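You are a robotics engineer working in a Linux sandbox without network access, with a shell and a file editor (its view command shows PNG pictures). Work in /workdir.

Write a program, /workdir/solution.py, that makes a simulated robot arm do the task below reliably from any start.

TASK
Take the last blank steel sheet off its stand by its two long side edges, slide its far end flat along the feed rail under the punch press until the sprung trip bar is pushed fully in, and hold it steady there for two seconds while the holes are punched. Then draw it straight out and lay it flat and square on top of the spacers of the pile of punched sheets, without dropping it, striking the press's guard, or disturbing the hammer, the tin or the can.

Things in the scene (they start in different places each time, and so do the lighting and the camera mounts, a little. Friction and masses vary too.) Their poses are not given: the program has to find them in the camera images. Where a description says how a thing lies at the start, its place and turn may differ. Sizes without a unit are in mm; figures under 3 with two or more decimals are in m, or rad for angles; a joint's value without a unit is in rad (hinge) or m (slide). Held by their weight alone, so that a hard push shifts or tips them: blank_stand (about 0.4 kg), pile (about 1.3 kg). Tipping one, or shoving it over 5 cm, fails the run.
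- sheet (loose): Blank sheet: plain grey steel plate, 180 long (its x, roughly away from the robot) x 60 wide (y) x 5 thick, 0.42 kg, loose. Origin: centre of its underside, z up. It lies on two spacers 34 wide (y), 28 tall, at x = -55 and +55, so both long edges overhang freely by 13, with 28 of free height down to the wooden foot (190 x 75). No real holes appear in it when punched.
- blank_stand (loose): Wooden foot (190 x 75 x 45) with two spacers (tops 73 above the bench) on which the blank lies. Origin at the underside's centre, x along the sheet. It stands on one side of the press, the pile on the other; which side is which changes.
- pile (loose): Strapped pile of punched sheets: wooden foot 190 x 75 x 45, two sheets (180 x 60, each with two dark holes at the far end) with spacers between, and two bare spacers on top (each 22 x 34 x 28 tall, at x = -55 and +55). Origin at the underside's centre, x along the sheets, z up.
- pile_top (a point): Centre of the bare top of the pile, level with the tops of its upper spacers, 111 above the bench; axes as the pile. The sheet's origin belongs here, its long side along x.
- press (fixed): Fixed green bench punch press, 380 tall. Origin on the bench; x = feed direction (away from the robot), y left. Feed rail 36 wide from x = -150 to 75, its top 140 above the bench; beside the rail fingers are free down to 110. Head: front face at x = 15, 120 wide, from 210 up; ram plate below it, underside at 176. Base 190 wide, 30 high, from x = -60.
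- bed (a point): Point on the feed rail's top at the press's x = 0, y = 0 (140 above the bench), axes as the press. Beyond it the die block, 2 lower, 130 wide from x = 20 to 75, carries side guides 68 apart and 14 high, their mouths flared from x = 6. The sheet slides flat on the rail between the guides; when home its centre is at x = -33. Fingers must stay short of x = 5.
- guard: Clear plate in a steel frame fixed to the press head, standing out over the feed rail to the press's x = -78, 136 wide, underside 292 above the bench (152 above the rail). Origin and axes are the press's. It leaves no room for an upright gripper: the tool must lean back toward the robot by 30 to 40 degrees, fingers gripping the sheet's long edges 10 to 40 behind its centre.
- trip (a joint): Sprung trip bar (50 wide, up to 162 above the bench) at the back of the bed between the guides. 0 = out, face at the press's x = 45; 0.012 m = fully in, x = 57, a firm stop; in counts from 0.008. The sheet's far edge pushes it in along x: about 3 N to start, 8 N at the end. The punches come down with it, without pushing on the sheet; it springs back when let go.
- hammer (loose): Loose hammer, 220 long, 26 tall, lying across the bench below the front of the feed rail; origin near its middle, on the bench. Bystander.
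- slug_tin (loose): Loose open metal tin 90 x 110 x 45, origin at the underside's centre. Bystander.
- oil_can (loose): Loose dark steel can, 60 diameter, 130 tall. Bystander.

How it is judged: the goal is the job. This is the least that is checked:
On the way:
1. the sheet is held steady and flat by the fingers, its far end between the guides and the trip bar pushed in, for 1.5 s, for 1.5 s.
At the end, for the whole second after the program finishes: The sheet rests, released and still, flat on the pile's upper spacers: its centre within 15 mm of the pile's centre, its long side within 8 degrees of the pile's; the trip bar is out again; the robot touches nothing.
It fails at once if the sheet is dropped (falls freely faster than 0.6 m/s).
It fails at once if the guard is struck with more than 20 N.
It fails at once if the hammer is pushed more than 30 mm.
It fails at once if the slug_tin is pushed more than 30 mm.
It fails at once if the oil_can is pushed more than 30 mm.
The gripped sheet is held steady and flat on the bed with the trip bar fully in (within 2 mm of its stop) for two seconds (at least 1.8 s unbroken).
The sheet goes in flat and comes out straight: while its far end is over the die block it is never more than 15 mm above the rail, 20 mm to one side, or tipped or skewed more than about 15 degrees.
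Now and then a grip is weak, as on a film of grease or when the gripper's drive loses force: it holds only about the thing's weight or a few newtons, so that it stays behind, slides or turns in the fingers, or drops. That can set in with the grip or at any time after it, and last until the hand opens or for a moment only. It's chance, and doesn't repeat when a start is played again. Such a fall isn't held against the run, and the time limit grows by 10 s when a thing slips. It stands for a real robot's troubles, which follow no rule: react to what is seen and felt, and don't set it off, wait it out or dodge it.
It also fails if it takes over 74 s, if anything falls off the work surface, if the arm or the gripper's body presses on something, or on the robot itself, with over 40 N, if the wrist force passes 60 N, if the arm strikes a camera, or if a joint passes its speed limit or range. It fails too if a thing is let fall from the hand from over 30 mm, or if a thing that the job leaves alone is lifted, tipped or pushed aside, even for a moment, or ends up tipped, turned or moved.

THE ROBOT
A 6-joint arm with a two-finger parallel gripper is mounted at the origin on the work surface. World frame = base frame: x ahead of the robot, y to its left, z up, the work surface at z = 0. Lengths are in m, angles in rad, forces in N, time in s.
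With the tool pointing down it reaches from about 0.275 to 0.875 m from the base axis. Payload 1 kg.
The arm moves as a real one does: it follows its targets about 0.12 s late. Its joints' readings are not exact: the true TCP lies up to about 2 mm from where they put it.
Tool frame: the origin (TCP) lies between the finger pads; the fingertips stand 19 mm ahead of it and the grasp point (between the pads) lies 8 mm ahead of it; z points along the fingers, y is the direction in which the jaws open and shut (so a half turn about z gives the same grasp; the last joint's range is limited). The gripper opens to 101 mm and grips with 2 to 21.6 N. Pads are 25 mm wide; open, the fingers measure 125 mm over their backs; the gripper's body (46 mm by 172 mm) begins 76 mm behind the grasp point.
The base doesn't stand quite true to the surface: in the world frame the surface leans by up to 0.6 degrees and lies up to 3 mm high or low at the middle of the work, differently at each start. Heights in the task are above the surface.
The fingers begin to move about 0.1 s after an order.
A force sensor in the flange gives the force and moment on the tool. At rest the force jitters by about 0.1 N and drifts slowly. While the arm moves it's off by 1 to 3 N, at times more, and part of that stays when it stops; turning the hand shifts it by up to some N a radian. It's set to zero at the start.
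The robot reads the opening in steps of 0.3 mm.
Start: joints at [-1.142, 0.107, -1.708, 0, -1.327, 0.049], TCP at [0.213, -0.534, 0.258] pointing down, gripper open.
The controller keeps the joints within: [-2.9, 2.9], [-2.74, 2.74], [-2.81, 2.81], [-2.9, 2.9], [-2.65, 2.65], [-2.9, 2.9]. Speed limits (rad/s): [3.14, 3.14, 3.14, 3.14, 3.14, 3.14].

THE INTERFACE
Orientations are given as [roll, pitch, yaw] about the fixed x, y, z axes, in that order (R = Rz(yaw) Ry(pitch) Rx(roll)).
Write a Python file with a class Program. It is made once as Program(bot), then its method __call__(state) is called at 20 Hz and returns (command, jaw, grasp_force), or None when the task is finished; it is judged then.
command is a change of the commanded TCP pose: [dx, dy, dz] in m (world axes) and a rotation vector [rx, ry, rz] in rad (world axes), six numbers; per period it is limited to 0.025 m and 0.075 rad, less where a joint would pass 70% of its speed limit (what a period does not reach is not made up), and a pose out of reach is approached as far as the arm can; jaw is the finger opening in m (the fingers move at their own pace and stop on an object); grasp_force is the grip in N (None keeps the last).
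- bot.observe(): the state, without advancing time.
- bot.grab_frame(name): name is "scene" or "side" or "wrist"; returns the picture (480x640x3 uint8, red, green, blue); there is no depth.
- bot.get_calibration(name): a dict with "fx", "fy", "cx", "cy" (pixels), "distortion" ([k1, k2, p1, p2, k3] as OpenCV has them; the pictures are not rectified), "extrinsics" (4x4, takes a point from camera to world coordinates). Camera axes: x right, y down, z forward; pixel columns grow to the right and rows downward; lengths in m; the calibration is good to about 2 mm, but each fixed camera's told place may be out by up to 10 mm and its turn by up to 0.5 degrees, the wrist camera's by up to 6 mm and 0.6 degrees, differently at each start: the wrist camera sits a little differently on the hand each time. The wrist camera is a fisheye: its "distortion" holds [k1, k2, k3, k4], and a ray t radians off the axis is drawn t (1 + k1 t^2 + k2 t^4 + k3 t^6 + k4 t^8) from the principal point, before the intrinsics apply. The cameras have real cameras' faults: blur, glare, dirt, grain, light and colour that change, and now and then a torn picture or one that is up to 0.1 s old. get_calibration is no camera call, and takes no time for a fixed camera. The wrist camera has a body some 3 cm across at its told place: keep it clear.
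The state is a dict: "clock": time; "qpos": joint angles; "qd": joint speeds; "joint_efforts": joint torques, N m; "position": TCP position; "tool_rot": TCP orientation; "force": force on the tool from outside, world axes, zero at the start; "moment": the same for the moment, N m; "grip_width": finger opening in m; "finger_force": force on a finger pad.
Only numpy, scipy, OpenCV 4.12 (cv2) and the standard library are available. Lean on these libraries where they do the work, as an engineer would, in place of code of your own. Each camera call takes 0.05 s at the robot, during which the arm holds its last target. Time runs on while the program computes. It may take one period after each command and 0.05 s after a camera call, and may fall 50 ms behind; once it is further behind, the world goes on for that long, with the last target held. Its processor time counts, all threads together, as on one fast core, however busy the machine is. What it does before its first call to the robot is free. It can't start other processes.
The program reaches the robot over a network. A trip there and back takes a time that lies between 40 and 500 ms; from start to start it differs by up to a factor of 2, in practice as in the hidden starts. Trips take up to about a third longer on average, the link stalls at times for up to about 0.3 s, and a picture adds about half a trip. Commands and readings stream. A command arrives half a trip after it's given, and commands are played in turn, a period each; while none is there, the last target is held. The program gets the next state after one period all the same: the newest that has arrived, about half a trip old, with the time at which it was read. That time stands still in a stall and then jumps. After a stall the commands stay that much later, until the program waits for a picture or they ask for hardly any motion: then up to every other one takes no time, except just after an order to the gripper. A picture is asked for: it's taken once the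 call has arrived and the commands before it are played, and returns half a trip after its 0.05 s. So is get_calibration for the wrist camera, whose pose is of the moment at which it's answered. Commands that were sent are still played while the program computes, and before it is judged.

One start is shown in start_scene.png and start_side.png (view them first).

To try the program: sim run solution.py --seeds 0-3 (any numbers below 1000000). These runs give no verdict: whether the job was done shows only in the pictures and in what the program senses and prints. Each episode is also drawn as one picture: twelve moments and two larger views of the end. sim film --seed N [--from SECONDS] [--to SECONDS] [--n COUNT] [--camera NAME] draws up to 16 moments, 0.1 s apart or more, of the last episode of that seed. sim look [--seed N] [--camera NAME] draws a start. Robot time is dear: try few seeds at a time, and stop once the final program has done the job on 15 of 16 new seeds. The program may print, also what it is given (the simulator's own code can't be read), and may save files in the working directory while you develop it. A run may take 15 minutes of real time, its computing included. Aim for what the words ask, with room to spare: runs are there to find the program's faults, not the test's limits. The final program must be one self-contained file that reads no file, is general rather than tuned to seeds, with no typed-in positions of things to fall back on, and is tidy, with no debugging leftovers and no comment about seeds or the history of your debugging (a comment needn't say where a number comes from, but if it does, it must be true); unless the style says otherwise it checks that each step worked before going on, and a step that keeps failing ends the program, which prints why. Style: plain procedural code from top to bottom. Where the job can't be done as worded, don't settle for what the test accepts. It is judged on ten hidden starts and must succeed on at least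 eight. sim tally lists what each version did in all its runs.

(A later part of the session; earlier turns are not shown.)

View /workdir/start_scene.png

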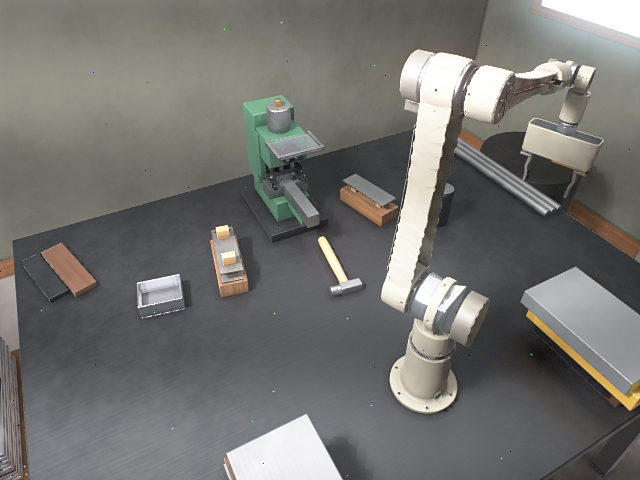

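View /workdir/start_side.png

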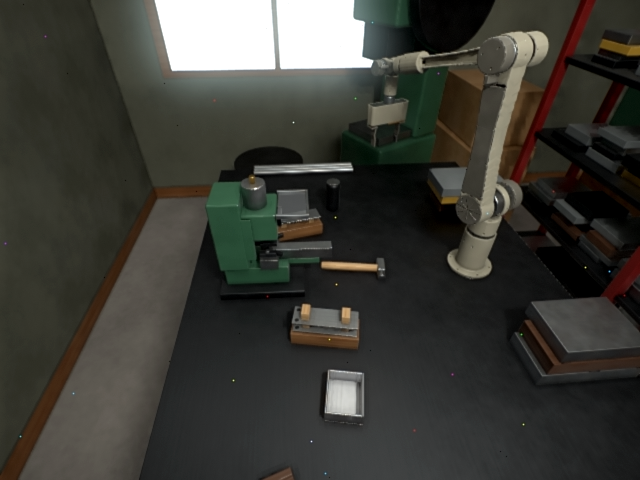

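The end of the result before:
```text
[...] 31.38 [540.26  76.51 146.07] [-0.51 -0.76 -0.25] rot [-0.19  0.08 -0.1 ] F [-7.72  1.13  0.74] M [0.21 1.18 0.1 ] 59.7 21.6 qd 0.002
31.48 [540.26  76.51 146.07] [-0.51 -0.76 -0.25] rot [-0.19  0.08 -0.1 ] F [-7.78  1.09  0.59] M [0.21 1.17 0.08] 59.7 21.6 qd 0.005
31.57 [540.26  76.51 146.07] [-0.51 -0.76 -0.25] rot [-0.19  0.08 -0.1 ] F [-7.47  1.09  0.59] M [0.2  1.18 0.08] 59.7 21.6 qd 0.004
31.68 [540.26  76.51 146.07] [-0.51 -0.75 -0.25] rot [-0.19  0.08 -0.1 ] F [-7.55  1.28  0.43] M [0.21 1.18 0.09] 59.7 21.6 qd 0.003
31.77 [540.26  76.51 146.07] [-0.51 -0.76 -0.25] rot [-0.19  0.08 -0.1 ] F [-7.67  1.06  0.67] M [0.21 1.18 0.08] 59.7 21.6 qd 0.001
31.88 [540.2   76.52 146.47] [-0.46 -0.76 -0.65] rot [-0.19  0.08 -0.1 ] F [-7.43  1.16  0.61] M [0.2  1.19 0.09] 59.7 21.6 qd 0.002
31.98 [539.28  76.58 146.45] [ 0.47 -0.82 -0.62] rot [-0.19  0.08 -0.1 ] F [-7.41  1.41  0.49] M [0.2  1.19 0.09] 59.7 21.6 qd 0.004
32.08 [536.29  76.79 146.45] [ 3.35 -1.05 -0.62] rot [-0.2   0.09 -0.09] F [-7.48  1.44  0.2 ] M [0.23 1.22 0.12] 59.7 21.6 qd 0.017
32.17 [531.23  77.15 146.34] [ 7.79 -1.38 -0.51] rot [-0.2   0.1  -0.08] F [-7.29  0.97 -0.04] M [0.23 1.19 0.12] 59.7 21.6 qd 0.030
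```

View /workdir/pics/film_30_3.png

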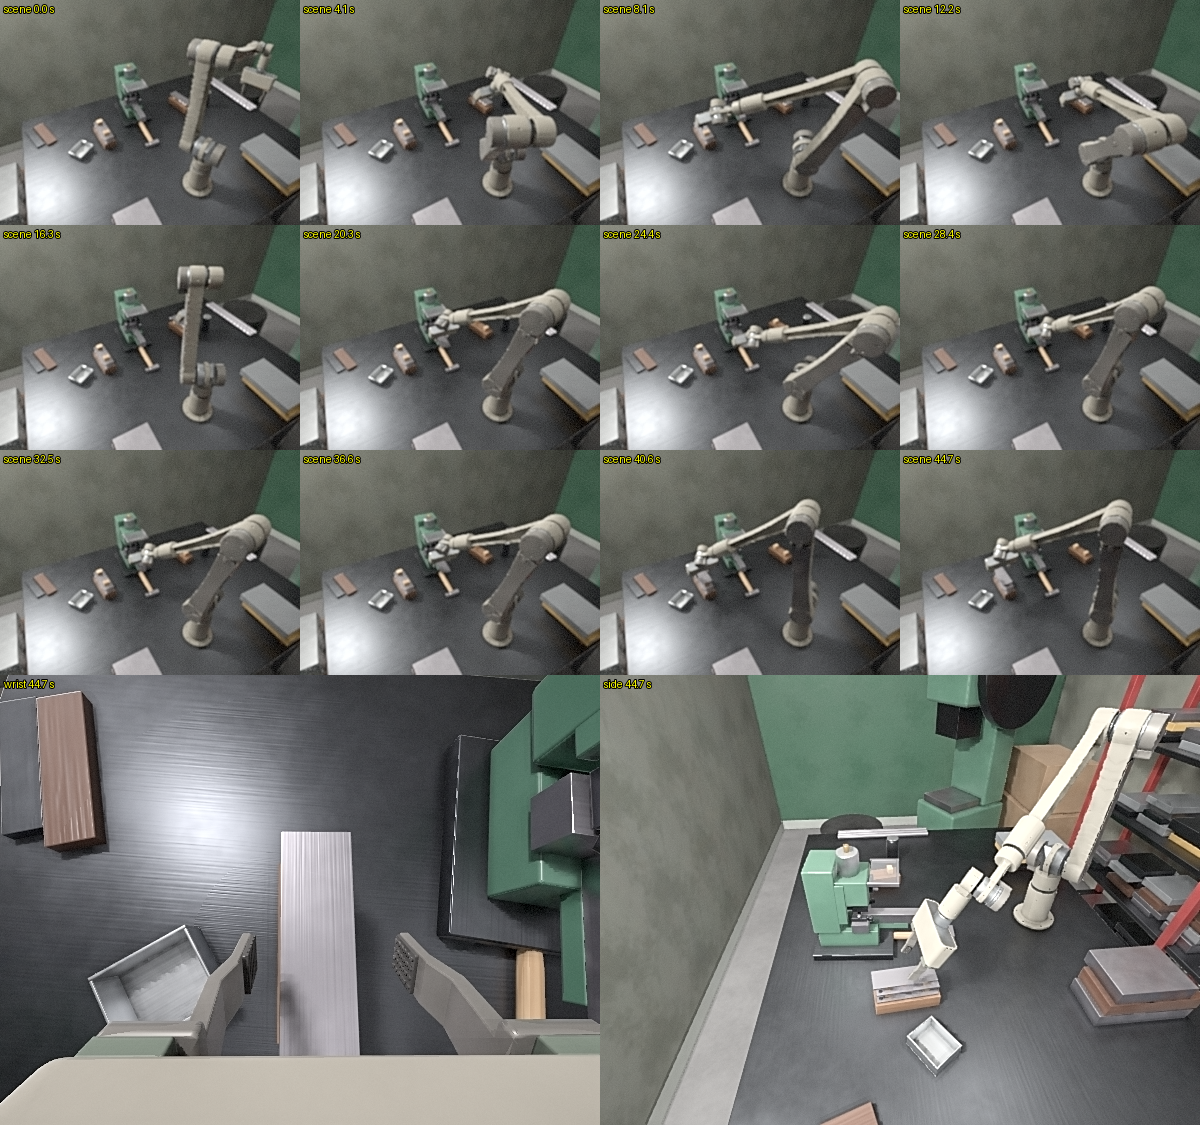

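```bash
cd /workdir; cat > src.py <<'E'
"""Feed a blank sheet into the punch press and lay it on the pile.

The things are found by fitting box models to the edges in the camera pictures.
The sheet is carried by its middle, where it balances. It is held behind its middle,
as the guard demands, only while the feed rail bears its weight.
The steps that move the arm are generators that yield one command per period.
"""
import itertools
from collections import deque, namedtuple
from types import SimpleNamespace

import cv2
import numpy as np
from scipy.ndimage import convolve1d
from scipy.optimize import least_squares
from scipy.spatial.transform import Rotation

# ---------------------------------------------------------------- constants (m, rad, N, s)
PERIOD = 0.05
ATTEMPTS = 4
UP = np.array([0.0, 0.0, 1.0])
MID_REACH = 0.6
FAST, SLOW, SLIDING, TURN_SPEED = 0.3, 0.1, 0.06, 0.8
WIDE, OPEN, SHUT = 0.101, 0.085, 0.0
GRIP_FORCE, GRASP_AHEAD, CAMERA_RADIUS = 21.6, 0.008, 0.015
SHEET_WIDTH, SHEET_THICKNESS = 0.060, 0.005
STAND_HEIGHT, PILE_HEIGHT, RAIL_HEIGHT = 0.073, 0.111, 0.140
CLEARANCE = 0.03                    # of the carried sheet above its supports
LOW = 0.05                          # a sheet below this height has fallen
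GUARD_X, HOME_X = -0.078, -0.033    # along the press: the guard's front, the sheet's centre when home
REST_X = -0.115                     # the sheet's centre when it is laid on the rail
TRIP_TRAVEL, TRIP_FORCE, TRIP_RATE = 0.012, 8.0, 450.0
HOLD_TIME = 2.5
# The wrist camera rides at the guard's height: only a grip well back and well leant keeps it in front.
FEED_BEHIND = 0.039
SURVEY_LEAN, CARRY_LEAN, FEED_LEAN = np.radians([35, 27, 39.5])

# How far a fitted pose (x, y, z and the turns about them) is expected to lie from its first guess.
ON_BENCH = np.array([0.01, 0.01, 0.003, 0.008, 0.008, 0.1])
ON_SUPPORT = np.array([0.005, 0.005, 0.002, 0.008, 0.006, 0.05])
IN_HAND = np.array([0.005, 0.002, 0.005, 0.01, 0.05, 0.02])
FALLEN = np.array([0.01, 0.01, 0.012, 0.1, 0.15, 0.1])
ON_HAND = np.array([0.004, 0.004, 0.004, 0.006, 0.006, 0.006])
SEEN = 0.3                          # share of a model's edges that must be found in the picture

# ---------------------------------------------------------------- models (mm)
# A model is a list of boxes (x0, x1, y0, y1, z0, z1, material); "hidden" ones only cover what is behind them.
SHEET = [(-90, 90, -30, 30, 0, 5, "steel")]
FOOT = [(-95, 95, -37.5, 37.5, 0, 45, "wood")]
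STAND = FOOT + [(-90, 90, -30, 30, 73, 78, "steel")]
BARE_STAND = FOOT + [(-66, -44, -17, 17, 45, 73, "wood"), (44, 66, -17, 17, 45, 73, "wood")]
PILE = FOOT + [(-90, 90, -30, 30, 45, 50, "steel"), (-90, 90, -30, 30, 78, 83, "steel"),
               (-66, -44, -17, 17, 83, 111, "wood"), (44, 66, -17, 17, 83, 111, "wood")]
PRESS = [(-150, 75, -18, 18, 100, 140, "steel"),        # feed rail
         (20, 75, -65, 65, 100, 138, "steel"),          # die block
         (45, 55, -25, 25, 140, 162, "steel"),          # trip bar
         (28, 75, 34, 52, 138, 152, "steel"),           # side guides and their mouths
         (28, 75, -52, -34, 138, 152, "steel"),
         (6, 27, 35, 55, 138, 152, "hidden"),
         (6, 27, -55, -35, 138, 152, "hidden"),
         (23, 75, -45, 45, 176, 186, "steel"),          # ram plate
         (-59.3, 209, -94.3, 94.3, 0, 29.5, "steel"),   # base
         (-9.3, 190, -54.3, 54.3, 30, 100, "green"),    # pedestal
         (115, 200, -65, 65, 100, 340, "green"),        # column
         (15, 115, -60, 60, 210, 300, "green"),         # head
         (-78, 15, -68, 68, 292, 300, "hidden")]        # guard

# The room that the open hand takes up, in the tool frame: fingers, their carriages, body, camera.
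HAND = [(-13, 13, 42, 56, -52, 10, "steel"), (-13, 13, -56, -42, -52, 10, "steel"), (-13, 15, -88, 88, -70, -52, "steel"),
        (-23, 23, -86, 86, -150, -68, "steel"), (63, 93, -31, 0, -144, -113, "steel")]
# The hand's outline as the wrist camera sees it, in the tool frame; a finger's y counts from its pad.
FINGER_OUTLINES = [np.array([(12.5, 1.9, 17.3), (12.0, 7.5, 18.5), (12.1, 7.5, -8.5), (12.0, 13.1, -28.6), (11.7, 10.6, -55.3)]),
                   np.array([(-12.3, 2.8, -8.0), (-12.7, 3.0, -14.8), (-12.6, 6.8, -30.1), (-12.4, 4.7, -46.1)])]
PAD_CORNERS = np.array(list(itertools.product((-12.5, 12.5), (0,), (-8, 19))))
CARRIAGE_CORNERS = np.array(list(itertools.product((-13, 15), (4, 45), (-52, -78))))
BODY_EDGE = np.array([(23.3, -75, -77.7), (23.3, 50, -77.7)])

View = namedtuple("View", "image calibration fisheye frame clear")
Fit = namedtuple("Fit", "pose share score", defaults=[0.0])


class Failure(Exception):
    """A step that cannot be made to work."""


# ---------------------------------------------------------------- poses (4x4 matrices)
def twist(v):
    """The transform with translation v[:3] and rotation vector v[3:]."""
    T = np.eye(4)
    T[:3, :3] = Rotation.from_rotvec(v[3:]).as_matrix()
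    T[:3, 3] = v[:3]
    return T


def pose(x=0.0, y=0.0, z=0.0, yaw=0.0):
    return twist([x, y, z, 0, 0, yaw])


def apply(T, points):
    return points @ T[:3, :3].T + T[:3, 3]


def raised(T, height):
    return pose(z=height) @ T


def difference(A, B):
    """The command that takes pose A to pose B."""
    return np.r_[B[:3, 3] - A[:3, 3], Rotation.from_matrix(B[:3, :3] @ A[:3, :3].T).as_rotvec()]


def shifted(T, command):
    """The pose to which a command takes T."""
    moved = twist(np.r_[0, 0, 0, command[3:]]) @ T
    moved[:3, 3] = T[:3, 3] + command[:3]
    return moved


def gap(A, B):
    """Distance and angle between two poses."""
    return np.linalg.norm(difference(A, B).reshape(2, 3), axis=1)


def place_in(frame, T):
    """Position and heading (x, y, z, yaw) of a pose within a frame."""
    local = np.linalg.inv(frame) @ T
    return np.r_[local[:3, 3], np.arctan2(local[1, 0], local[0, 0])]


def level(press, T):
    """The pose laid parallel to the bench, on which the press stands."""
    return press @ pose(*place_in(press, T))


def hand_pose(state):
    T = pose(*state["position"])
    T[:3, :3] = Rotation.from_euler("xyz", state["tool_rot"]).as_matrix()
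    return T


def grip_pose(sheet, behind, lean):
    """The TCP pose that holds the sheet's edges some way behind its centre, leaning back."""
    turn = twist([0, 0, 0, 0, -lean, 0]) @ twist([0, 0, 0, np.pi, 0, 0])
    return sheet @ pose(-behind, 0, SHEET_THICKNESS / 2) @ turn @ pose(z=-GRASP_AHEAD)


# ---------------------------------------------------------------- box models
def bounds(model):
    """The boxes' low and high corners, in m."""
    limits = np.array([box[:6] for box in model], float) / 1000
    return limits[:, 0::2], limits[:, 1::2]


def box_edges(model, step):
    """Points along the boxes' edges, and the edges' directions."""
    points, directions = [], []
    for box, low, high in zip(model, *bounds(model)):
        if box[6] == "hidden":
            continue
        for axis, length in enumerate(high - low):
            count = max(int(length / step), 4 if length > 0.02 else 0)
            others = [i for i in range(3) if i != axis]
            for corner in itertools.product(*[(low[i], high[i]) for i in others]):
                line = np.empty((count, 3))
                line[:, others] = corner
                line[:, axis] = np.linspace(low[axis], high[axis], 2 * count + 1)[1::2]
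                points.append(line)
                directions.append(np.tile(np.eye(3)[axis], (count, 1)))
    return np.vstack(points), np.vstack(directions)


def box_faces(model, step):
    """Points on the boxes' faces, and their materials."""
    points, materials = [], []
    for box, low, high in zip(model, *bounds(model)):
        if box[6] == "hidden":
            continue
        inner = [np.linspace(a, b, 2 * max(1, round((b - a) / step)) + 1)[1::2] for a, b in zip(low, high)]
        for axis in range(3):
            faces = list(itertools.product(*inner[:axis], (low[axis], high[axis]), *inner[axis + 1:]))
            points += faces
            materials += [box[6]] * len(faces)
    return np.array(points), np.array(materials)


def in_sight(model, points, eye):
    """Which points no box of the model hides from the eye."""
    low, high = bounds(model)
    ray = (eye - points)[:, None]
    ray = np.where(np.abs(ray) < 1e-9, 1e-9, ray)
    a, b = (low + 2e-4 - points[:, None]) / ray, (high - 2e-4 - points[:, None]) / ray
    enter, leave = np.minimum(a, b).max(2), np.maximum(a, b).min(2)
    return ~((enter < leave) & (leave > 0) & (enter < 1)).any(1)


def blocked(scene, model, T, heights):
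    """Whether a model at T, raised by any of the heights, would touch the press, the stand or the pile."""
    points = np.vstack([apply(raised(T, height), box_edges(model, 0.008)[0]) for height in heights])
    for obstacle, frame in ((PRESS, scene.press), (BARE_STAND, scene.stand), (PILE, scene.pile)):
        low, high = bounds(obstacle)
        local = apply(np.linalg.inv(frame), points)[:, None]
        if ((local > low - 0.004) & (local < high + 0.004)).all(2).any():
            return True
    return False


# ---------------------------------------------------------------- pictures
def prepare(picture):
    """Logarithmic brightness, redness and greenness, each relative to the picture's median."""
    rgb = np.log(cv2.GaussianBlur(picture.astype(np.float32), (0, 0), 0.8) + 20)
    image = cv2.transform(rgb, np.array([[0.33, 0.34, 0.33], [1, 0, -1], [-0.7, 1.4, -0.7]]))
    return image - np.median(image[::8, ::8], (0, 1))


def project(view, points):
    """Pixels of points given in the camera's frame."""
    c = view.calibration
    rays = points[..., :2] / np.maximum(points[..., 2:], 0.01)
    if view.fisheye:
        distortion = np.asarray(c["distortion"], float)
        rays = cv2.fisheye.distortPoints(rays.reshape(-1, 1, 2), np.eye(3), distortion).reshape(rays.shape)
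    return rays * (c["fx"], c["fy"]) + (c["cx"], c["cy"])


def sample(image, pixels):
    """Image values at an (n, m, 2) array of pixels."""
    return cv2.remap(image, pixels.astype(np.float32), None, cv2.INTER_LINEAR, borderMode=cv2.BORDER_REPLICATE)


def in_clear(view, pixels):
    """Which pixels lie in the picture and are not covered by the hand."""
    grid = pixels.astype(np.float32).reshape(-1, pixels.shape[-2], 2)
    return cv2.remap(view.clear, grid, None, cv2.INTER_NEAREST).reshape(pixels.shape[:-1]) > 0


def whole_picture():
    clear = np.zeros((480, 640), np.uint8)
    clear[4:-4, 4:-4] = 1
    return clear


def without_hand(view, mount, opening):
    """The view with the fingers and the gripper's body masked out."""
    to_camera, clear = np.linalg.inv(mount), whole_picture()
    for part, side in itertools.product((np.vstack([*FINGER_OUTLINES, PAD_CORNERS]), CARRIAGE_CORNERS), (-1, 1)):
        corners = project(view, apply(to_camera, (part / 1000 + (0, opening / 2, 0)) * (1, side, 1)))
        cv2.fillPoly(clear, [cv2.convexHull(corners.astype(np.int32))], 0)
    body = project(view, apply(to_camera, np.linspace(*BODY_EDGE / 1000, 12)))
    cv2.fillPoly(clear, [np.vstack([body, (640, 480), (0, 480)]).astype(np.int32)], 0)
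    return view._replace(clear=cv2.erode(clear, np.ones((7, 7), np.uint8)))


def fixed_view(arm, name):
    c = arm.bot.get_calibration(name)
    matrix = np.array([[c["fx"], 0, c["cx"]], [0, c["fy"], c["cy"]], [0, 0, 1]])
    picture = cv2.undistort(cv2.medianBlur(arm.bot.grab_frame(name), 3), matrix, np.asarray(c["distortion"], float))
    return View(prepare(picture), c, False, np.asarray(c["extrinsics"]), whole_picture())


def wrist_view(arm):
    picture = arm.bot.grab_frame("wrist")
    arm.state = arm.bot.observe()
    view = View(prepare(picture), arm.calibration, True, hand_pose(arm.state) @ arm.mount, None)
    return without_hand(view, arm.mount, arm.state["grip_width"])


# ---------------------------------------------------------------- fitting models to pictures
def match_scores(model, view, centre, grid, blur):
    """How well the model's outline and colours fit the view at each (x, y, yaw) of a grid about centre."""
    to_camera = np.linalg.inv(view.frame) @ centre
    eye = np.linalg.inv(to_camera)[:3, 3]
    step = np.ptp(np.vstack(bounds(model)), axis=0).max() / 8
    edges, directions = box_edges(model, step)
    seen = in_sight(model, edges, eye)
    across = np.cross(directions, eye - edges)[seen]
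    across *= blur / np.linalg.norm(across, axis=1, keepdims=True)
    faces, materials = box_faces(model, 1.3 * step)
    facing = in_sight(model, faces, eye)
    points = np.vstack([edges[seen] + across, edges[seen] - across, faces[facing]])
    lengthwise, materials, n = directions[seen, 0] > 0, materials[facing], len(across)
    image = cv2.GaussianBlur(view.image, (0, 0), 0.4 * blur * view.calibration["fx"] / np.linalg.norm(eye))
    scores = np.zeros(len(grid))
    for yaw in np.unique(grid[:, 2]):
        rows = grid[:, 2] == yaw
        shifts = grid[rows, :2] @ to_camera[:3, :2].T
        pixels = project(view, (apply(to_camera @ pose(yaw=yaw), points) + shifts[:, None]).astype(np.float32))
        values, clear = sample(image, pixels), in_clear(view, pixels)
        contrast = np.linalg.norm(values[:, :n] - values[:, n:2 * n], axis=2)
        outline = np.where(clear[:, :n] & clear[:, n:2 * n], contrast / (contrast + 0.2), 0.35)
        wood = np.clip((values[:, 2 * n:, 1] - 0.12) / 0.2, 0, 1)
        green = np.clip((values[:, 2 * n:, 2] - 0.1) / 0.15, 0, 1)
        likeness = {"wood": wood, "green": green, "steel": 1 - np.maximum(wood, green)}
        colours = [np.where(clear[:, 2 * n:], likeness[kind], 0.7 if kind == "steel" else 0.3)[:, materials == kind].mean(1)
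                   for kind in np.unique(materials)]
        scores[rows] = (outline[:, lengthwise].mean(1) + outline[:, ~lengthwise].mean(1)) / 4 + np.mean(colours, 0) / 2
    return scores


def pose_grid(half_x, half_y, half_yaw, step):
    def axis(half, spacing):
        return spacing * np.arange(-round(half / spacing), round(half / spacing) + 1)
    return np.array(list(itertools.product(axis(half_x, step), axis(half_y, step), axis(half_yaw, step / 0.1))))


def search(model, views, centre, half_x, half_y, half_yaw, step, count=3):
    """Coarse-to-fine search for a model lying level within a region: likely (pose, score), best first."""
    def best_poses(T, grid, spacing, count):
        scores = np.mean([match_scores(model, view, T, grid, 0.7 * spacing) for view in views], 0)
        found = []
        for _ in range(count):
            x, y, yaw = best = grid[np.argmax(scores)]
            found.append((T @ pose(x, y, 0, yaw), scores.max()))
            scores[np.linalg.norm((grid - best) * (1, 1, 0.1), axis=1) < 2.5 * spacing] = 0
        return found

    results = []
    for T, score in best_poses(centre, pose_grid(half_x, half_y, half_yaw, step), step, count):
        spacing = step
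        while spacing > 0.004:
            spacing /= 2
            T, score = best_poses(T, pose_grid(3 * spacing, 3 * spacing, 20 * spacing, spacing), spacing, 1)[0]
        results.append((T, score))
    return sorted(results, key=lambda result: -result[1])


def find_edges(view, points, directions, reach):
    """For model edge points in the camera's frame: the picture's edge nearby, its normal, and a weight."""
    pixels = project(view, points)
    tangent = project(view, points + 1e-3 * directions) - pixels
    tangent /= np.linalg.norm(tangent, axis=1, keepdims=True) + 1e-9
    normal = tangent[:, ::-1] * (1, -1)
    steps = np.arange(-reach - 1.5, reach + 1.51, 0.5)
    line = pixels[:, None] + steps[:, None] * normal[:, None]
    profile = np.mean([sample(view.image, line + k * tangent[:, None]) for k in (-3, -1.5, 0, 1.5, 3)], 0)
    slope = np.linalg.norm(profile[:, 3:] - profile[:, :-3], axis=2)
    offsets = (steps[3:] + steps[:-3]) / 2
    before, here, after = slope[:, :-2], slope[:, 1:-1], slope[:, 2:]
    peak = (here >= before) & (here > after)
    best = np.argmax(peak * np.sqrt(here) * np.exp(-0.5 * (offsets[1:-1] / (0.7 * reach)) ** 2), 1)
    i = np.arange(len(best))
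    before, here, after = before[i, best], here[i, best], after[i, best]
    shift = offsets[best + 1] + 0.25 * (before - after) / np.minimum(before - 2 * here + after, -1e-9)
    weight = np.clip((here / (np.median(slope) + 1e-3) - 1.5) / 4, 0, 1) * peak[i, best] * in_clear(view, pixels)
    return pixels + np.clip(shift, -reach, reach)[:, None] * normal, normal, weight


def fit_edges(visible, start, spread, reaches):
    """Move a frame until edges fixed in it lie on the pictures' edges, looked for within shrinking reaches (pixels).

    visible(T) lists (view, points, directions) for the edges that show when the frame is at T.
    The fit's share counts lengthwise and cross edges alike, so that long sides cannot hide a wrong end.
    """
    change = np.zeros(6)
    for reach in reaches:
        T = start @ twist(change * spread)
        groups = list(visible(T))
        if not groups:
            return Fit(start, 0.0)
        matches = []
        for view, points, directions in groups:
            to_camera = np.linalg.inv(view.frame)
            local = to_camera @ T
            matches.append((view, to_camera, points, *find_edges(view, apply(local, points), directions @ local[:3, :3].T, reach)))
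        weight = np.concatenate([match[-1] for match in matches])

        def misses(x):
            moved = start @ twist(x * spread)
            return np.concatenate([((project(view, apply(to_camera @ moved, points)) - found) * normal).sum(1)
                                   for view, to_camera, points, found, normal, _ in matches])

        def residuals(x):
            miss = misses(x)
            return np.r_[0.7 * weight * miss / (1 + (4 * miss / reach) ** 2) ** 0.375, x]

        change = least_squares(residuals, change, method="lm", ftol=1e-3).x
    confirmed = (np.abs(misses(change)) < 1) & (weight > 0.1)
    lengthwise = np.abs(np.vstack([group[2] for group in groups])[:, 0]) > 0.5
    share = np.sqrt(np.prod([confirmed[kind].sum() / max(kind.sum(), 1) for kind in (lengthwise, ~lengthwise)]))
    plausible_height = abs(change[2]) < 3
    return Fit(start @ twist(change * spread), share * plausible_height)


def refine(model, views, start, spread, reaches=(8, 5, 3, 2.5)):
    """The model's exact pose from a rough one."""
    points, directions = box_edges(model, 0.004)

    def visible(T):
        for view in views:
            to_camera = np.linalg.inv(view.frame) @ T
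            seen = in_sight(model, points, np.linalg.inv(to_camera)[:3, 3])
            seen &= in_clear(view, project(view, apply(to_camera, points)))
            if seen.any():
                yield view, points[seen], directions[seen]

    return fit_edges(visible, start, spread, reaches)


def best_of(fits):
    return max(fits, key=lambda fit: fit.share + fit.score)


def locate(model, view, centre, region, spread):
    """Search a region (the arguments of search) and keep the pose that the edges confirm best."""
    return best_of(refine(model, [view], rough, spread)._replace(score=score)
                   for rough, score in search(model, [view], centre, *region))


# ---------------------------------------------------------------- moving
def felt(arm, count=2):
    """The force on the hand, averaged over the latest readings."""
    return np.mean(list(arm.forces)[-count:], 0)


def holding(arm):
    return abs(arm.state["grip_width"] - SHEET_WIDTH) < 0.004


def step_to(arm, T):
    command = difference(arm.target, T)
    arm.target = T
    yield command


def wait(seconds):
    for _ in range(round(seconds / PERIOD)):
        yield np.zeros(6)


def settle(arm):
    """Wait until the arm has reached its target, or has come to rest short of it."""
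    for periods in range(30):
        yield np.zeros(6)
        arrived = gap(hand_pose(arm.state), arm.target)[0] < 0.001
        if arm.fresh and arm.speeds[-1] < 0.015 and periods >= (3 if arrived else 12):
            return


def path(start, waypoints, speed):
    """One pose per period along the waypoints, with the corners rounded and a gentle start and stop."""
    corners = np.array([difference(start, T) for T in [start, *waypoints]])
    legs = np.linalg.norm(np.diff(corners, axis=0).reshape(-1, 2, 3), axis=2)
    times = np.r_[0, np.cumsum((legs / (speed, TURN_SPEED)).max(1) + 1e-6)]
    ramp = int(np.clip(10 * np.sqrt(times[-1]), 2, 8))
    clock = np.arange(-ramp / 2, times[-1] / PERIOD + ramp / 2 + 1) * PERIOD
    changes = np.array([np.interp(clock, times, column) for column in corners.T]).T
    window = np.hanning(ramp + 3)[1:-1]
    changes = convolve1d(changes, window / window.sum(), axis=0, mode="nearest")
    return [shifted(start, change) for change in changes[1:-1]] + [waypoints[-1]]


def move(arm, *waypoints, speed=FAST):
    """Move through free space and come to rest; stop early if the sheet leaves the fingers."""
    for T in path(arm.target, waypoints, speed):
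        yield from step_to(arm, T)
        if np.linalg.norm(felt(arm)) > 25:
            raise Failure("the hand has run into something")
        if arm.jaw == SHUT and not holding(arm):
            break
    yield from settle(arm)
    distance, angle = gap(hand_pose(arm.state), arm.target)
    if distance > 0.04:
        raise Failure("the arm does not reach its target")
    if arm.jaw != SHUT and (distance > 0.0015 or angle > 0.006):
        log("resync", distance * 1e3, np.degrees(angle))
        arm.target = hand_pose(arm.state)    # the controller drops motion that is too fast for a joint


def creep(arm, direction, distance, speed, stop=lambda: False):
    """Advance slowly, pausing while no fresh readings come. Returns whether stop() ended it."""
    while distance > 0:
        if stop():
            return True
        length = min(speed * PERIOD, distance) if arm.fresh else 0.0
        distance -= length
        yield from step_to(arm, pose(*direction * length) @ arm.target)
    return False


def lower(arm, goal):
    """Lower the hand until it feels a support, or to a little below the goal."""
    free = felt(arm, 4)[2]

    def landed():
        near = arm.state["position"][2] - goal[2, 3] < 0.003
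        return felt(arm)[2] - free > (2.5 if near else 6.0)

    touched = yield from creep(arm, -UP, arm.target[2, 3] - goal[2, 3] - 0.003, 0.04, landed)
    if not touched:
        touched = yield from creep(arm, -UP, 0.013, 0.01, landed)
    log("touch", touched, (arm.state["position"][2] - goal[2, 3]) * 1e3, felt(arm)[2] - free)
    yield from step_to(arm, raised(arm.target, arm.state["position"][2] - arm.target[2, 3]))


def slide(arm, empty, *waypoints):
    """Move the held sheet along the rail, at the height at which the rail bears most of its weight."""
    for T in path(arm.target, waypoints, SLIDING):
        load = felt(arm) - empty
        if np.linalg.norm(load) > 25:
            raise Failure("the sheet jams on the rail")
        height = arm.state["position"][2] + 0.0003 * (load[2] + 1.0)
        yield from step_to(arm, raised(T, np.clip(height - T[2, 3], -0.002, 0.002)))
    yield from settle(arm)


def set_jaw(arm, opening):
    """Open or close the fingers and wait until they stand."""
    arm.jaw = opening
    before = arm.state["grip_width"]
    for periods in range(40):
        yield np.zeros(6)
        width = arm.state["grip_width"]
        standing = arm.fresh and abs(width - before) < 0.0005
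        pressing = opening == SHUT and arm.state["finger_force"] > 1
        if abs(width - opening) < 0.002 or (standing and periods > (6 if pressing else 20)):
            return
        before = width


# ---------------------------------------------------------------- finding the things
def calibrate_mount(arm, views):
    """Correct the wrist camera's place on the hand by the open fingers' outline. Returns the views corrected."""
    lines = [BODY_EDGE / 1000]
    for side, outline in itertools.product((-1, 1), FINGER_OUTLINES):
        corners = (outline / 1000 + (0, arm.state["grip_width"] / 2, 0)) * (1, side, 1)
        lines += zip(corners[:-1], corners[1:])
    points, directions = [], []
    for a, b in lines:
        length = np.linalg.norm(b - a)
        along = np.linspace(0.1, 0.9, int(np.clip(length / 0.002, 3, 20)))[:, None]
        points.append(a + along * (b - a))
        directions.append(np.tile((b - a) / length, (len(along), 1)))

    # The hand shows at the same pixels in every view, so the views are stacked as channels of one.
    # The fitted frame is the told camera frame as the true camera sees it.
    to_told = np.linalg.inv(arm.told_mount)
    stack = View(np.dstack([view.image for view in views]), arm.calibration, True, np.eye(4), whole_picture())
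    edges = [(stack, apply(to_told, np.vstack(points)), np.vstack(directions) @ to_told[:3, :3].T)]
    rough = best_of(fit_edges(lambda T: edges, pose(*to_told[:3, :3] @ start), ON_HAND, (14, 7, 3))
                    for start in itertools.product((-0.004, 0, 0.004), repeat=3))
    fit = fit_edges(lambda T: edges, rough.pose, ON_HAND, (3, 2.5))
    if fit.share < SEEN:
        return None
    correction = np.linalg.inv(fit.pose)
    views = [view._replace(frame=view.frame @ np.linalg.inv(arm.mount) @ arm.told_mount @ correction) for view in views]
    arm.mount = arm.told_mount @ correction
    log("mount", (arm.mount - arm.told_mount)[:3, 3] * 1e3, fit.share)
    return [without_hand(view, arm.mount, WIDE) for view in views]


def fit_press(guess, view):
    """The press has many parallel cross edges, so every place along the rail gets its own try."""
    rough = search(PRESS, [view], guess, 0.012, 0.03, 0.12, 0.006)[0][0]
    rough = refine(PRESS, [view], rough, ON_BENCH).pose
    best = best_of(refine(PRESS, [view], rough @ pose(place_in(rough, guess)[0] + x), ON_BENCH, (5, 3))
                   for x in np.linspace(-0.024, 0.024, 13))
    return refine(PRESS, [view], best.pose, ON_BENCH, (3, 2.5))


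def fit_sides(press, right, left):
    """Fits of the stand, the sheet on it and the pile. Each side of the press is tried as both stand and pile."""
    stands, piles = [], []
    for sign, view in ((-1, right), (1, left)):
        inner, outer = press[1, 3] + sign * 0.16, sign * 0.42
        centre = pose(view.frame[0, 3] + 0.17, (inner + outer) / 2, press[2, 3])
        region = (0.13, abs(outer - inner) / 2, 0.4, 0.012, 5)
        stands.append(locate(STAND, view, centre, region, ON_BENCH))
        piles.append(locate(PILE, view, centre, region, ON_BENCH))
    evidence = [stands[i].score + piles[1 - i].score + piles[1 - i].share for i in (0, 1)]
    side = int(np.argmax(evidence))
    log("margin", abs(evidence[0] - evidence[1]))
    on_stand = level(press, stands[side].pose) @ pose(z=STAND_HEIGHT)
    sheet = locate(SHEET, (right, left)[side], on_stand, (0.012, 0.008, 0.08, 0.004), ON_SUPPORT)
    return stands[side], sheet, piles[1 - side]


def survey(arm):
    """Find the press, the stand, the pile and the blank sheet."""
    for _ in range(ATTEMPTS):
        fixed = [fixed_view(arm, name) for name in ("scene", "side")]
        guess, score = search(PRESS, fixed, pose(MID_REACH), 0.2, 0.25, 0.45, 0.024)[0]
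        log("coarse press", guess[:3, 3], score)
        if score > 0.45:
            break
    else:
        raise Failure("the press is not found")

    # The wrist camera looks to the right of the press, along its rail and to its left.
    abreast = pose(min(guess[0, 3], MID_REACH) - 0.19, guess[1, 3] / 2, 0.22)
    spots = [abreast @ pose(y=-0.26), guess @ pose(-0.18, 0, 0.21), abreast @ pose(y=0.26)]
    for order in ((0, 1, 2), (2, 1, 0), (0, 1, 2)):
        views = [None] * 3
        for i in order:
            yield from move(arm, grip_pose(spots[i], 0, SURVEY_LEAN))
            if arm.calibration is None:
                arm.calibration = arm.bot.get_calibration("wrist")
                arm.mount = arm.told_mount = np.linalg.inv(hand_pose(arm.bot.observe())) @ arm.calibration["extrinsics"]
            views[i] = wrist_view(arm)
        views = calibrate_mount(arm, views)
        if views:
            press = fit_press(guess, views[1])
            stand, sheet, pile = fit_sides(press.pose, views[0], views[2])
            log("press", press.pose[:3, 3], press.share, "sheet", sheet.pose[:3, 3], sheet.share, "pile", pile.pose[:3, 3], pile.share)
            if min(press.share, sheet.share, pile.share) > SEEN:
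                scene = SimpleNamespace(press=press.pose, stand=level(press.pose, stand.pose), pile=level(press.pose, pile.pose))
                return scene, level(press.pose, sheet.pose)
        print("The pictures are unclear; looking again.")
    raise Failure("the press, the blank sheet or the pile is not seen clearly")


def see_sheet(arm, scene, expected, half_x=0.012):
    """The sheet's pose where it lies near the expected place, or None."""
    for _ in range(2):
        fit = locate(SHEET, wrist_view(arm), expected, (half_x, 0.012, 0.12, 0.006), ON_SUPPORT)
        log("see", difference(expected, fit.pose) * 1e3, fit.score, fit.share)
        if fit.share > SEEN:
            flat = level(scene.press, fit.pose)
            return flat if gap(flat, fit.pose)[1] < 0.04 else fit.pose
    return None


def came_along(arm, lying, lifted):
    """Whether the sheet has risen with the hand, rather than staying behind or sliding."""
    for _ in range(2):
        view = wrist_view(arm)
        fit = best_of(refine(SHEET, [view], start, IN_HAND) for start in (lifted, lying))
        distance, angle = gap(fit.pose, lifted)
        log("in hand", difference(lifted, fit.pose) * 1e3, fit.share)
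        if holding(arm) and fit.share > SEEN and distance < 0.0035 and angle < 0.05:
            return True
    return False


def find_fallen(arm, scene, supports):
    """Look for the sheet below the hand: on the bench, or at the height of one of the supports."""
    press = scene.press
    x, y, _, _ = place_in(press, hand_pose(arm.state))
    yield from move(arm, raised(arm.target, 0.02))
    for back in (0.04, 0.07):
        views = []
        for aside in (-0.03, 0.03):
            yield from move(arm, grip_pose(press @ pose(min(x, REST_X) - back, y + aside, 0.19), 0, CARRY_LEAN))
            views.append(wrist_view(arm))
        view = views[int(y > 0)]    # the one further from the rail
        levels = [(0.0, FALLEN), (0.015, FALLEN)] + [(place_in(press, T)[2], ON_SUPPORT) for T in supports]
        rough = best_of(locate(SHEET, view, press @ pose(x, y, z), (0.07, 0.11, 0.7, 0.012), spread) for z, spread in levels)
        fit = refine(SHEET, views, rough.pose, FALLEN)
        log("fallen", place_in(press, fit.pose) * 1e3, Rotation.from_matrix(fit.pose[:3, :3]).as_rotvec(degrees=True), rough.share, fit.share)
        if fit.share > SEEN:
            return fit.pose
    raise Failure("the sheet has fallen and is not found")


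# ---------------------------------------------------------------- the job
def take_hold(arm, scene, sheet, behind, lean, approach=()):
    """Bring the open fingers beside the sheet, line them up on it and close them.

    Returns the sheet's pose and the force reading of the empty hand.
    """
    hover = 0.025 if place_in(scene.press, sheet)[2] < LOW else 0.0
    yield from move(arm, *approach, raised(grip_pose(sheet, behind, lean), hover), speed=FAST if approach else SLOW)
    for _ in range(ATTEMPTS):
        sheet = see_sheet(arm, scene, sheet)
        if sheet is None:
            raise Failure("the sheet is not between the fingers")
        yield from move(arm, raised(grip_pose(sheet, behind, lean), hover), speed=SLOW)
        empty = felt(arm, 4)
        if hover:    # the fingertips meet the bench before the pads are level with the sheet
            yield from creep(arm, -UP, hover, 0.012, lambda: felt(arm)[2] - empty[2] > 2.5)
            yield from step_to(arm, raised(arm.target, arm.state["position"][2] - arm.target[2, 3]))
            log("on bench", (arm.target - grip_pose(sheet, behind, lean))[2, 3] * 1e3)
        yield from set_jaw(arm, SHUT)
        log("grip", arm.state["grip_width"], arm.state["finger_force"], arm.state["force"])
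        if holding(arm):
            return sheet, empty
        yield from set_jaw(arm, OPEN)
        yield from move(arm, raised(grip_pose(sheet, behind, lean), hover), speed=SLOW)
    raise Failure("the fingers do not close on the sheet's edges")


def let_go(arm):
    yield from set_jaw(arm, OPEN)
    yield from settle(arm)


def route(press, start, end):
    """Waypoints of the sheet from above one place to above another, keeping in front of the press."""
    x0, y0, z0, _ = place_in(press, start)
    y1 = place_in(press, end)[1]
    first = press @ pose(x0, y0, RAIL_HEIGHT) if z0 < LOW else start
    gates = [press @ pose(REST_X, y, RAIL_HEIGHT) for y in np.sign(y1 - y0) * np.array([-0.15, 0.15]) if (y - y0) * (y - y1) < 0]
    return [raised(T, CLEARANCE) for T in (first, *gates, end)]


def recover(arm, scene, supports):
    """Find the fallen sheet and, if need be, drag it to where it can be lifted. Returns its pose and the way to it."""
    heights = np.arange(0.012, 0.18, 0.02)
    for _ in range(3):
        sheet = yield from find_fallen(arm, scene, supports)
        middle, rear = (grip_pose(sheet, behind, CARRY_LEAN) for behind in (0, 0.065))
        climb = heights if place_in(scene.press, sheet)[2] < LOW else heights[:2]
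        if not blocked(scene, HAND, middle, climb) and not blocked(scene, SHEET, sheet, climb[1:]):
            return sheet, [raised(middle, climb[-1])]
        if blocked(scene, HAND, rear, climb):
            break
        print("Dragging the sheet clear.")
        yield from take_hold(arm, scene, sheet, 0.065, CARRY_LEAN, [raised(rear, climb[-1])])
        yield from move(arm, pose(*(0.001 * UP - 0.055 * scene.press[:3, 0])) @ arm.target, speed=SLIDING)
        yield from let_go(arm)
        yield from move(arm, raised(arm.target, climb[-1]))
    raise Failure("the sheet has fallen where the hand cannot get at it")


def carry(arm, scene, sheet, place, approach=()):
    """Take the sheet by its middle and lay it on a place. Returns where it lies."""
    supports = sheet, place
    for _ in range(ATTEMPTS):
        sheet, _ = yield from take_hold(arm, scene, sheet, 0, CARRY_LEAN, approach)
        grip = np.linalg.inv(sheet) @ hand_pose(arm.state)
        yield from move(arm, raised(arm.target, 0.012), speed=SLOW)
        goal, approach = place, ()
        if came_along(arm, sheet, hand_pose(arm.state) @ np.linalg.inv(grip)):
            yield from move(arm, *[T @ grip for T in route(scene.press, sheet, place)])
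            dropped = not holding(arm)
        else:
            print("The sheet slipped on lifting; gripping again.")
            goal, dropped = sheet, False
        if holding(arm):
            yield from lower(arm, goal @ grip)
        yield from let_go(arm)
        sheet = None if dropped else see_sheet(arm, scene, goal, 0.024)
        if sheet is None:
            print("The sheet has fallen; looking for it.")
            sheet, approach = yield from recover(arm, scene, supports)
        distance, angle = gap(sheet, place)
        if distance < 0.008 and angle < 0.06:
            return sheet
    raise Failure("the sheet cannot be carried")


def push_and_hold(arm, press, home):
    """Push the trip bar against its stop and keep it there. Returns whether it was held long enough."""
    feed, free = press[:3, 0], felt(arm, 4)
    beyond_spring = deque(maxlen=8)

    def depth(T):
        return (T - home)[:3, 3] @ feed

    def push():
        return (free - felt(arm, 3)) @ feed

    def at_stop():
        """The force has begun to rise faster than the spring accounts for."""
        reached = depth(hand_pose(arm.state))
        if arm.fresh or not beyond_spring:
            beyond_spring.append(push() - TRIP_RATE * reached)
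        return reached > -0.003 and push() > TRIP_FORCE and beyond_spring[-1] > np.median(beyond_spring) + 1.2

    def quiet():
        return max(arm.speeds) < 0.05

    # The arm is soft, so its target must go a little past home, but never so far that the camera meets the guard.
    room = GUARD_X - CAMERA_RADIUS - place_in(press, home @ arm.told_mount)[0]
    stopped = yield from creep(arm, feed, -depth(arm.target) - 0.001, 0.012, at_stop)
    if not stopped:
        stopped = yield from creep(arm, feed, room - 0.0015 - depth(arm.target), 0.003, at_stop)
    stop = depth(hand_pose(arm.state))
    log("stop", stopped, "room", room * 1e3, "depth", stop * 1e3, "target", depth(arm.target) * 1e3, "push", push())
    if not stopped:
        return False

    # Leaning hard on the stop makes the arm chatter: ease off until it stands quietly.
    yield from creep(arm, -feed, 0.0014, 0.01)
    yield from wait(0.3)
    yield from creep(arm, -feed, 0.0016, 0.0015, quiet)
    log("eased", "depth", depth(hand_pose(arm.state)) * 1e3, "target", depth(arm.target) * 1e3, "push", push(), max(arm.speeds))
    started = steady_since = arm.state["clock"]
    while arm.state["clock"] - steady_since < HOLD_TIME:
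        yield np.zeros(6)
        if not quiet():
            steady_since = arm.state["clock"]
        slipped = push() < TRIP_FORCE / 2 or abs(depth(hand_pose(arm.state)) - stop) > 0.001
        if slipped or steady_since - started > 1.5:
            log("lost", depth(hand_pose(arm.state)) * 1e3, push(), max(arm.speeds))
            return False
    log("held", depth(hand_pose(arm.state)) * 1e3, push(), steady_since - started)
    return True


def punch(arm, scene, sheet):
    """Feed the sheet along the rail, hold it home and draw it out again. Returns where it lies."""
    before_trip = HOME_X - TRIP_TRAVEL - 0.004
    punched = False
    for _ in range(ATTEMPTS):
        sheet, empty = yield from take_hold(arm, scene, sheet, FEED_BEHIND, FEED_LEAN)

        # Seen from where the hand now is, the press is free of the errors in the arm's readings.
        x = 1000 * place_in(scene.press, sheet)[0]
        nearby = refine(PRESS + [(x - 92, x + 92, -34, 34, 140, 146, "hidden")], [wrist_view(arm)], scene.press, ON_SUPPORT)
        log("press again", difference(scene.press, nearby.pose) * 1e3, nearby.share)
        press = nearby.pose if nearby.share > SEEN and gap(scene.press, nearby.pose)[0] < 0.005 else scene.press
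        x, _, z, _ = place_in(press, sheet)

        def hand_at(along):
            return grip_pose(press @ pose(along, 0, z), FEED_BEHIND, FEED_LEAN)

        held = False
        if not punched:
            yield from slide(arm, empty, hand_at(min(x + 0.01, before_trip)), hand_at(before_trip))
            held = yield from push_and_hold(arm, press, hand_at(HOME_X))
        # A sheet that has slid back in the fingers is not drawn all the way: it could tip off the rail's end.
        yield from slide(arm, empty, hand_at(REST_X if held or punched else before_trip - 0.02))
        yield from let_go(arm)
        if not (held or punched):
            yield from move(arm, hand_at(REST_X), speed=SLOW)
        sheet = see_sheet(arm, scene, press @ pose(REST_X + 0.024, 0, z), 0.048)
        if sheet is None:
            raise Failure("the sheet is not seen on the rail")
        off_rest = place_in(press, sheet)[0] - REST_X
        log("off rest", off_rest * 1e3)
        punched = punched or (held and off_rest > -0.002)
        if punched and off_rest < 0.006:
            return sheet
        print("The sheet slipped on the rail; gripping again." if punched else "The trip bar was not held in; feeding again.")
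    raise Failure("the sheet cannot be fed to the trip bar and drawn out")


def do_job(arm):
    scene, sheet = yield from survey(arm)
    press, pile_top = scene.press, scene.pile @ pose(z=PILE_HEIGHT)

    arm.jaw = OPEN
    y0, y1 = (place_in(press, T)[1] for T in (arm.target, sheet))
    approach = [grip_pose(press @ pose(-0.18, np.sign(y) * 0.15, 0.21), 0, SURVEY_LEAN) for y in (y0, y1) if y0 * y1 < 0]
    approach.append(grip_pose(raised(sheet, 0.07), 0, CARRY_LEAN))
    sheet = yield from carry(arm, scene, sheet, press @ pose(REST_X, 0, RAIL_HEIGHT), approach)

    sheet = yield from punch(arm, scene, sheet)
    yield from carry(arm, scene, sheet, pile_top)

    yield from move(arm, raised(arm.target @ pose(z=-0.03), 0.03), speed=SLOW)
    sheet = see_sheet(arm, scene, pile_top)
    if sheet is None or gap(sheet, pile_top)[0] > 0.012:
        raise Failure("the sheet is not seen lying on the pile")
    print("Done: the sheet is punched and lies on the pile.")


class Program:
    def __init__(self, bot):
        self.arm = SimpleNamespace(bot=bot, state=None, fresh=True, forces=deque(maxlen=8), speeds=deque(maxlen=3),
                                   target=None, jaw=WIDE, calibration=None, told_mount=None, mount=None)
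        self.steps = do_job(self.arm)

    def __call__(self, state):
        arm = self.arm
        if arm.state is None:
            arm.target = hand_pose(state)
        arm.fresh = arm.state is None or state["clock"] > arm.state["clock"]
        arm.state = state
        if arm.fresh:
            arm.forces.append(state["force"])
            arm.speeds.append(np.abs(state["qd"]).max())
        try:
            return next(self.steps), arm.jaw, GRIP_FORCE
        except StopIteration:
            return None
        except Failure as failure:
            print(f"Stopped: {failure}.")
            return None
E
cat > mkfault.sh <<'E'
# usage: mkfault.sh grip_index condition force
cat src.py rec.py > fault.py
cat >> fault.py <<F
_G=dict(n=0,shut=False,on=False,t=None)
def fault(s,st,r):
    shut=r[1]==0
    if shut and not _G['shut']: _G['n']+=1; _G['t']=st['clock']
    if not shut: _G['on']=False
    _G['shut']=shut
    y=st['position'][1]; t=st['clock']-(_G['t'] or 0)
    if shut and _G['n']==$1 and ($2) and not _G['on']: _G['on']=True; print('FAULT at',st['clock'],st['position'])
    return (r[0],r[1],$3) if _G['on'] else r
F
E
sh mkfault.sh 1 "abs(y)<0.23" 2.0; sim run fault.py --seeds 3 >o; cat o
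```

```text
seed 3: ran (42.87 s, 3.42 s of it while the program computed)
  peaks (forces smoothed over 0.04 s; joint_speed as a share of its limit): {'wrist_N': 21.75, 'joint_speed': 0.56}
  printed:
    0.00 coarse press [0.619 0.073 0.   ] 0.64
    6.95 mount [-2.275 -0.245  3.267] 0.905
    6.95 margin 0.523
    6.95 press [ 0.62   0.067 -0.001] 0.587 sheet [ 0.601 -0.295  0.07 ] 0.663 pile [ 0.542  0.324 -0.001] 0.553
    12.82 see [ 0.252 -1.277 -0.163  0.488 -0.409  0.575] 0.778 0.978
    14.02 grip 0.06 21.6 [-1.526  0.257 -0.419]
    14.82 in hand [-1.252  0.179 -1.868  1.688 -4.183  2.439] 0.99
    FAULT at 15.775 [ 0.559 -0.219  0.137]
    18.77 touch True 3.634 6.19
    19.73 see [-1.335 -0.174  0.227 -0.117 -1.422 -0.896] 0.756 0.543
    21.20 see [ 0.384  0.824  0.075 -0.07  -1.545 -1.276] 0.803 0.434
    22.57 grip 0.06 21.598 [-0.654  0.462 -0.859]
    22.57 press again [ 0.675  1.085 -0.369 -0.222  0.66   3.133] 0.557
    26.23 stop True room 5.743 depth -1.904 target 0.35 push 9.978
    27.07 eased depth -1.964 target -1.65 push 7.812 0.047
    29.57 held -2.11 6.025 0.0
    32.38 see [-23.96    1.131  -0.455   0.244  -1.655   1.887] 0.795 0.663
    32.38 off rest 0.014
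    33.95 see [-0.039 -0.845  0.032  0.063 -1.291  0.984] 0.758 0.723
    34.97 grip 0.06 21.6 [-1.337  0.637 -0.668]
    35.77 in hand [-0.687 -0.519 -0.899 -0.145 -7.729  0.686] 0.56
    39.08 touch True -0.675 2.66
    39.77 see [ 0.526  0.209 -1.134  0.928 -0.284 -1.442] 0.778 0.978
    41.23 see [-0.022 -0.372 -0.488  0.43   0.252 -2.164] 0.826 0.898
    Done: the sheet is punched and lies on the pile.
    saved data/r_179922502112.pkl
seed 3 drawn, picture: /workdir/pics/film_31_3.png
1 run
```

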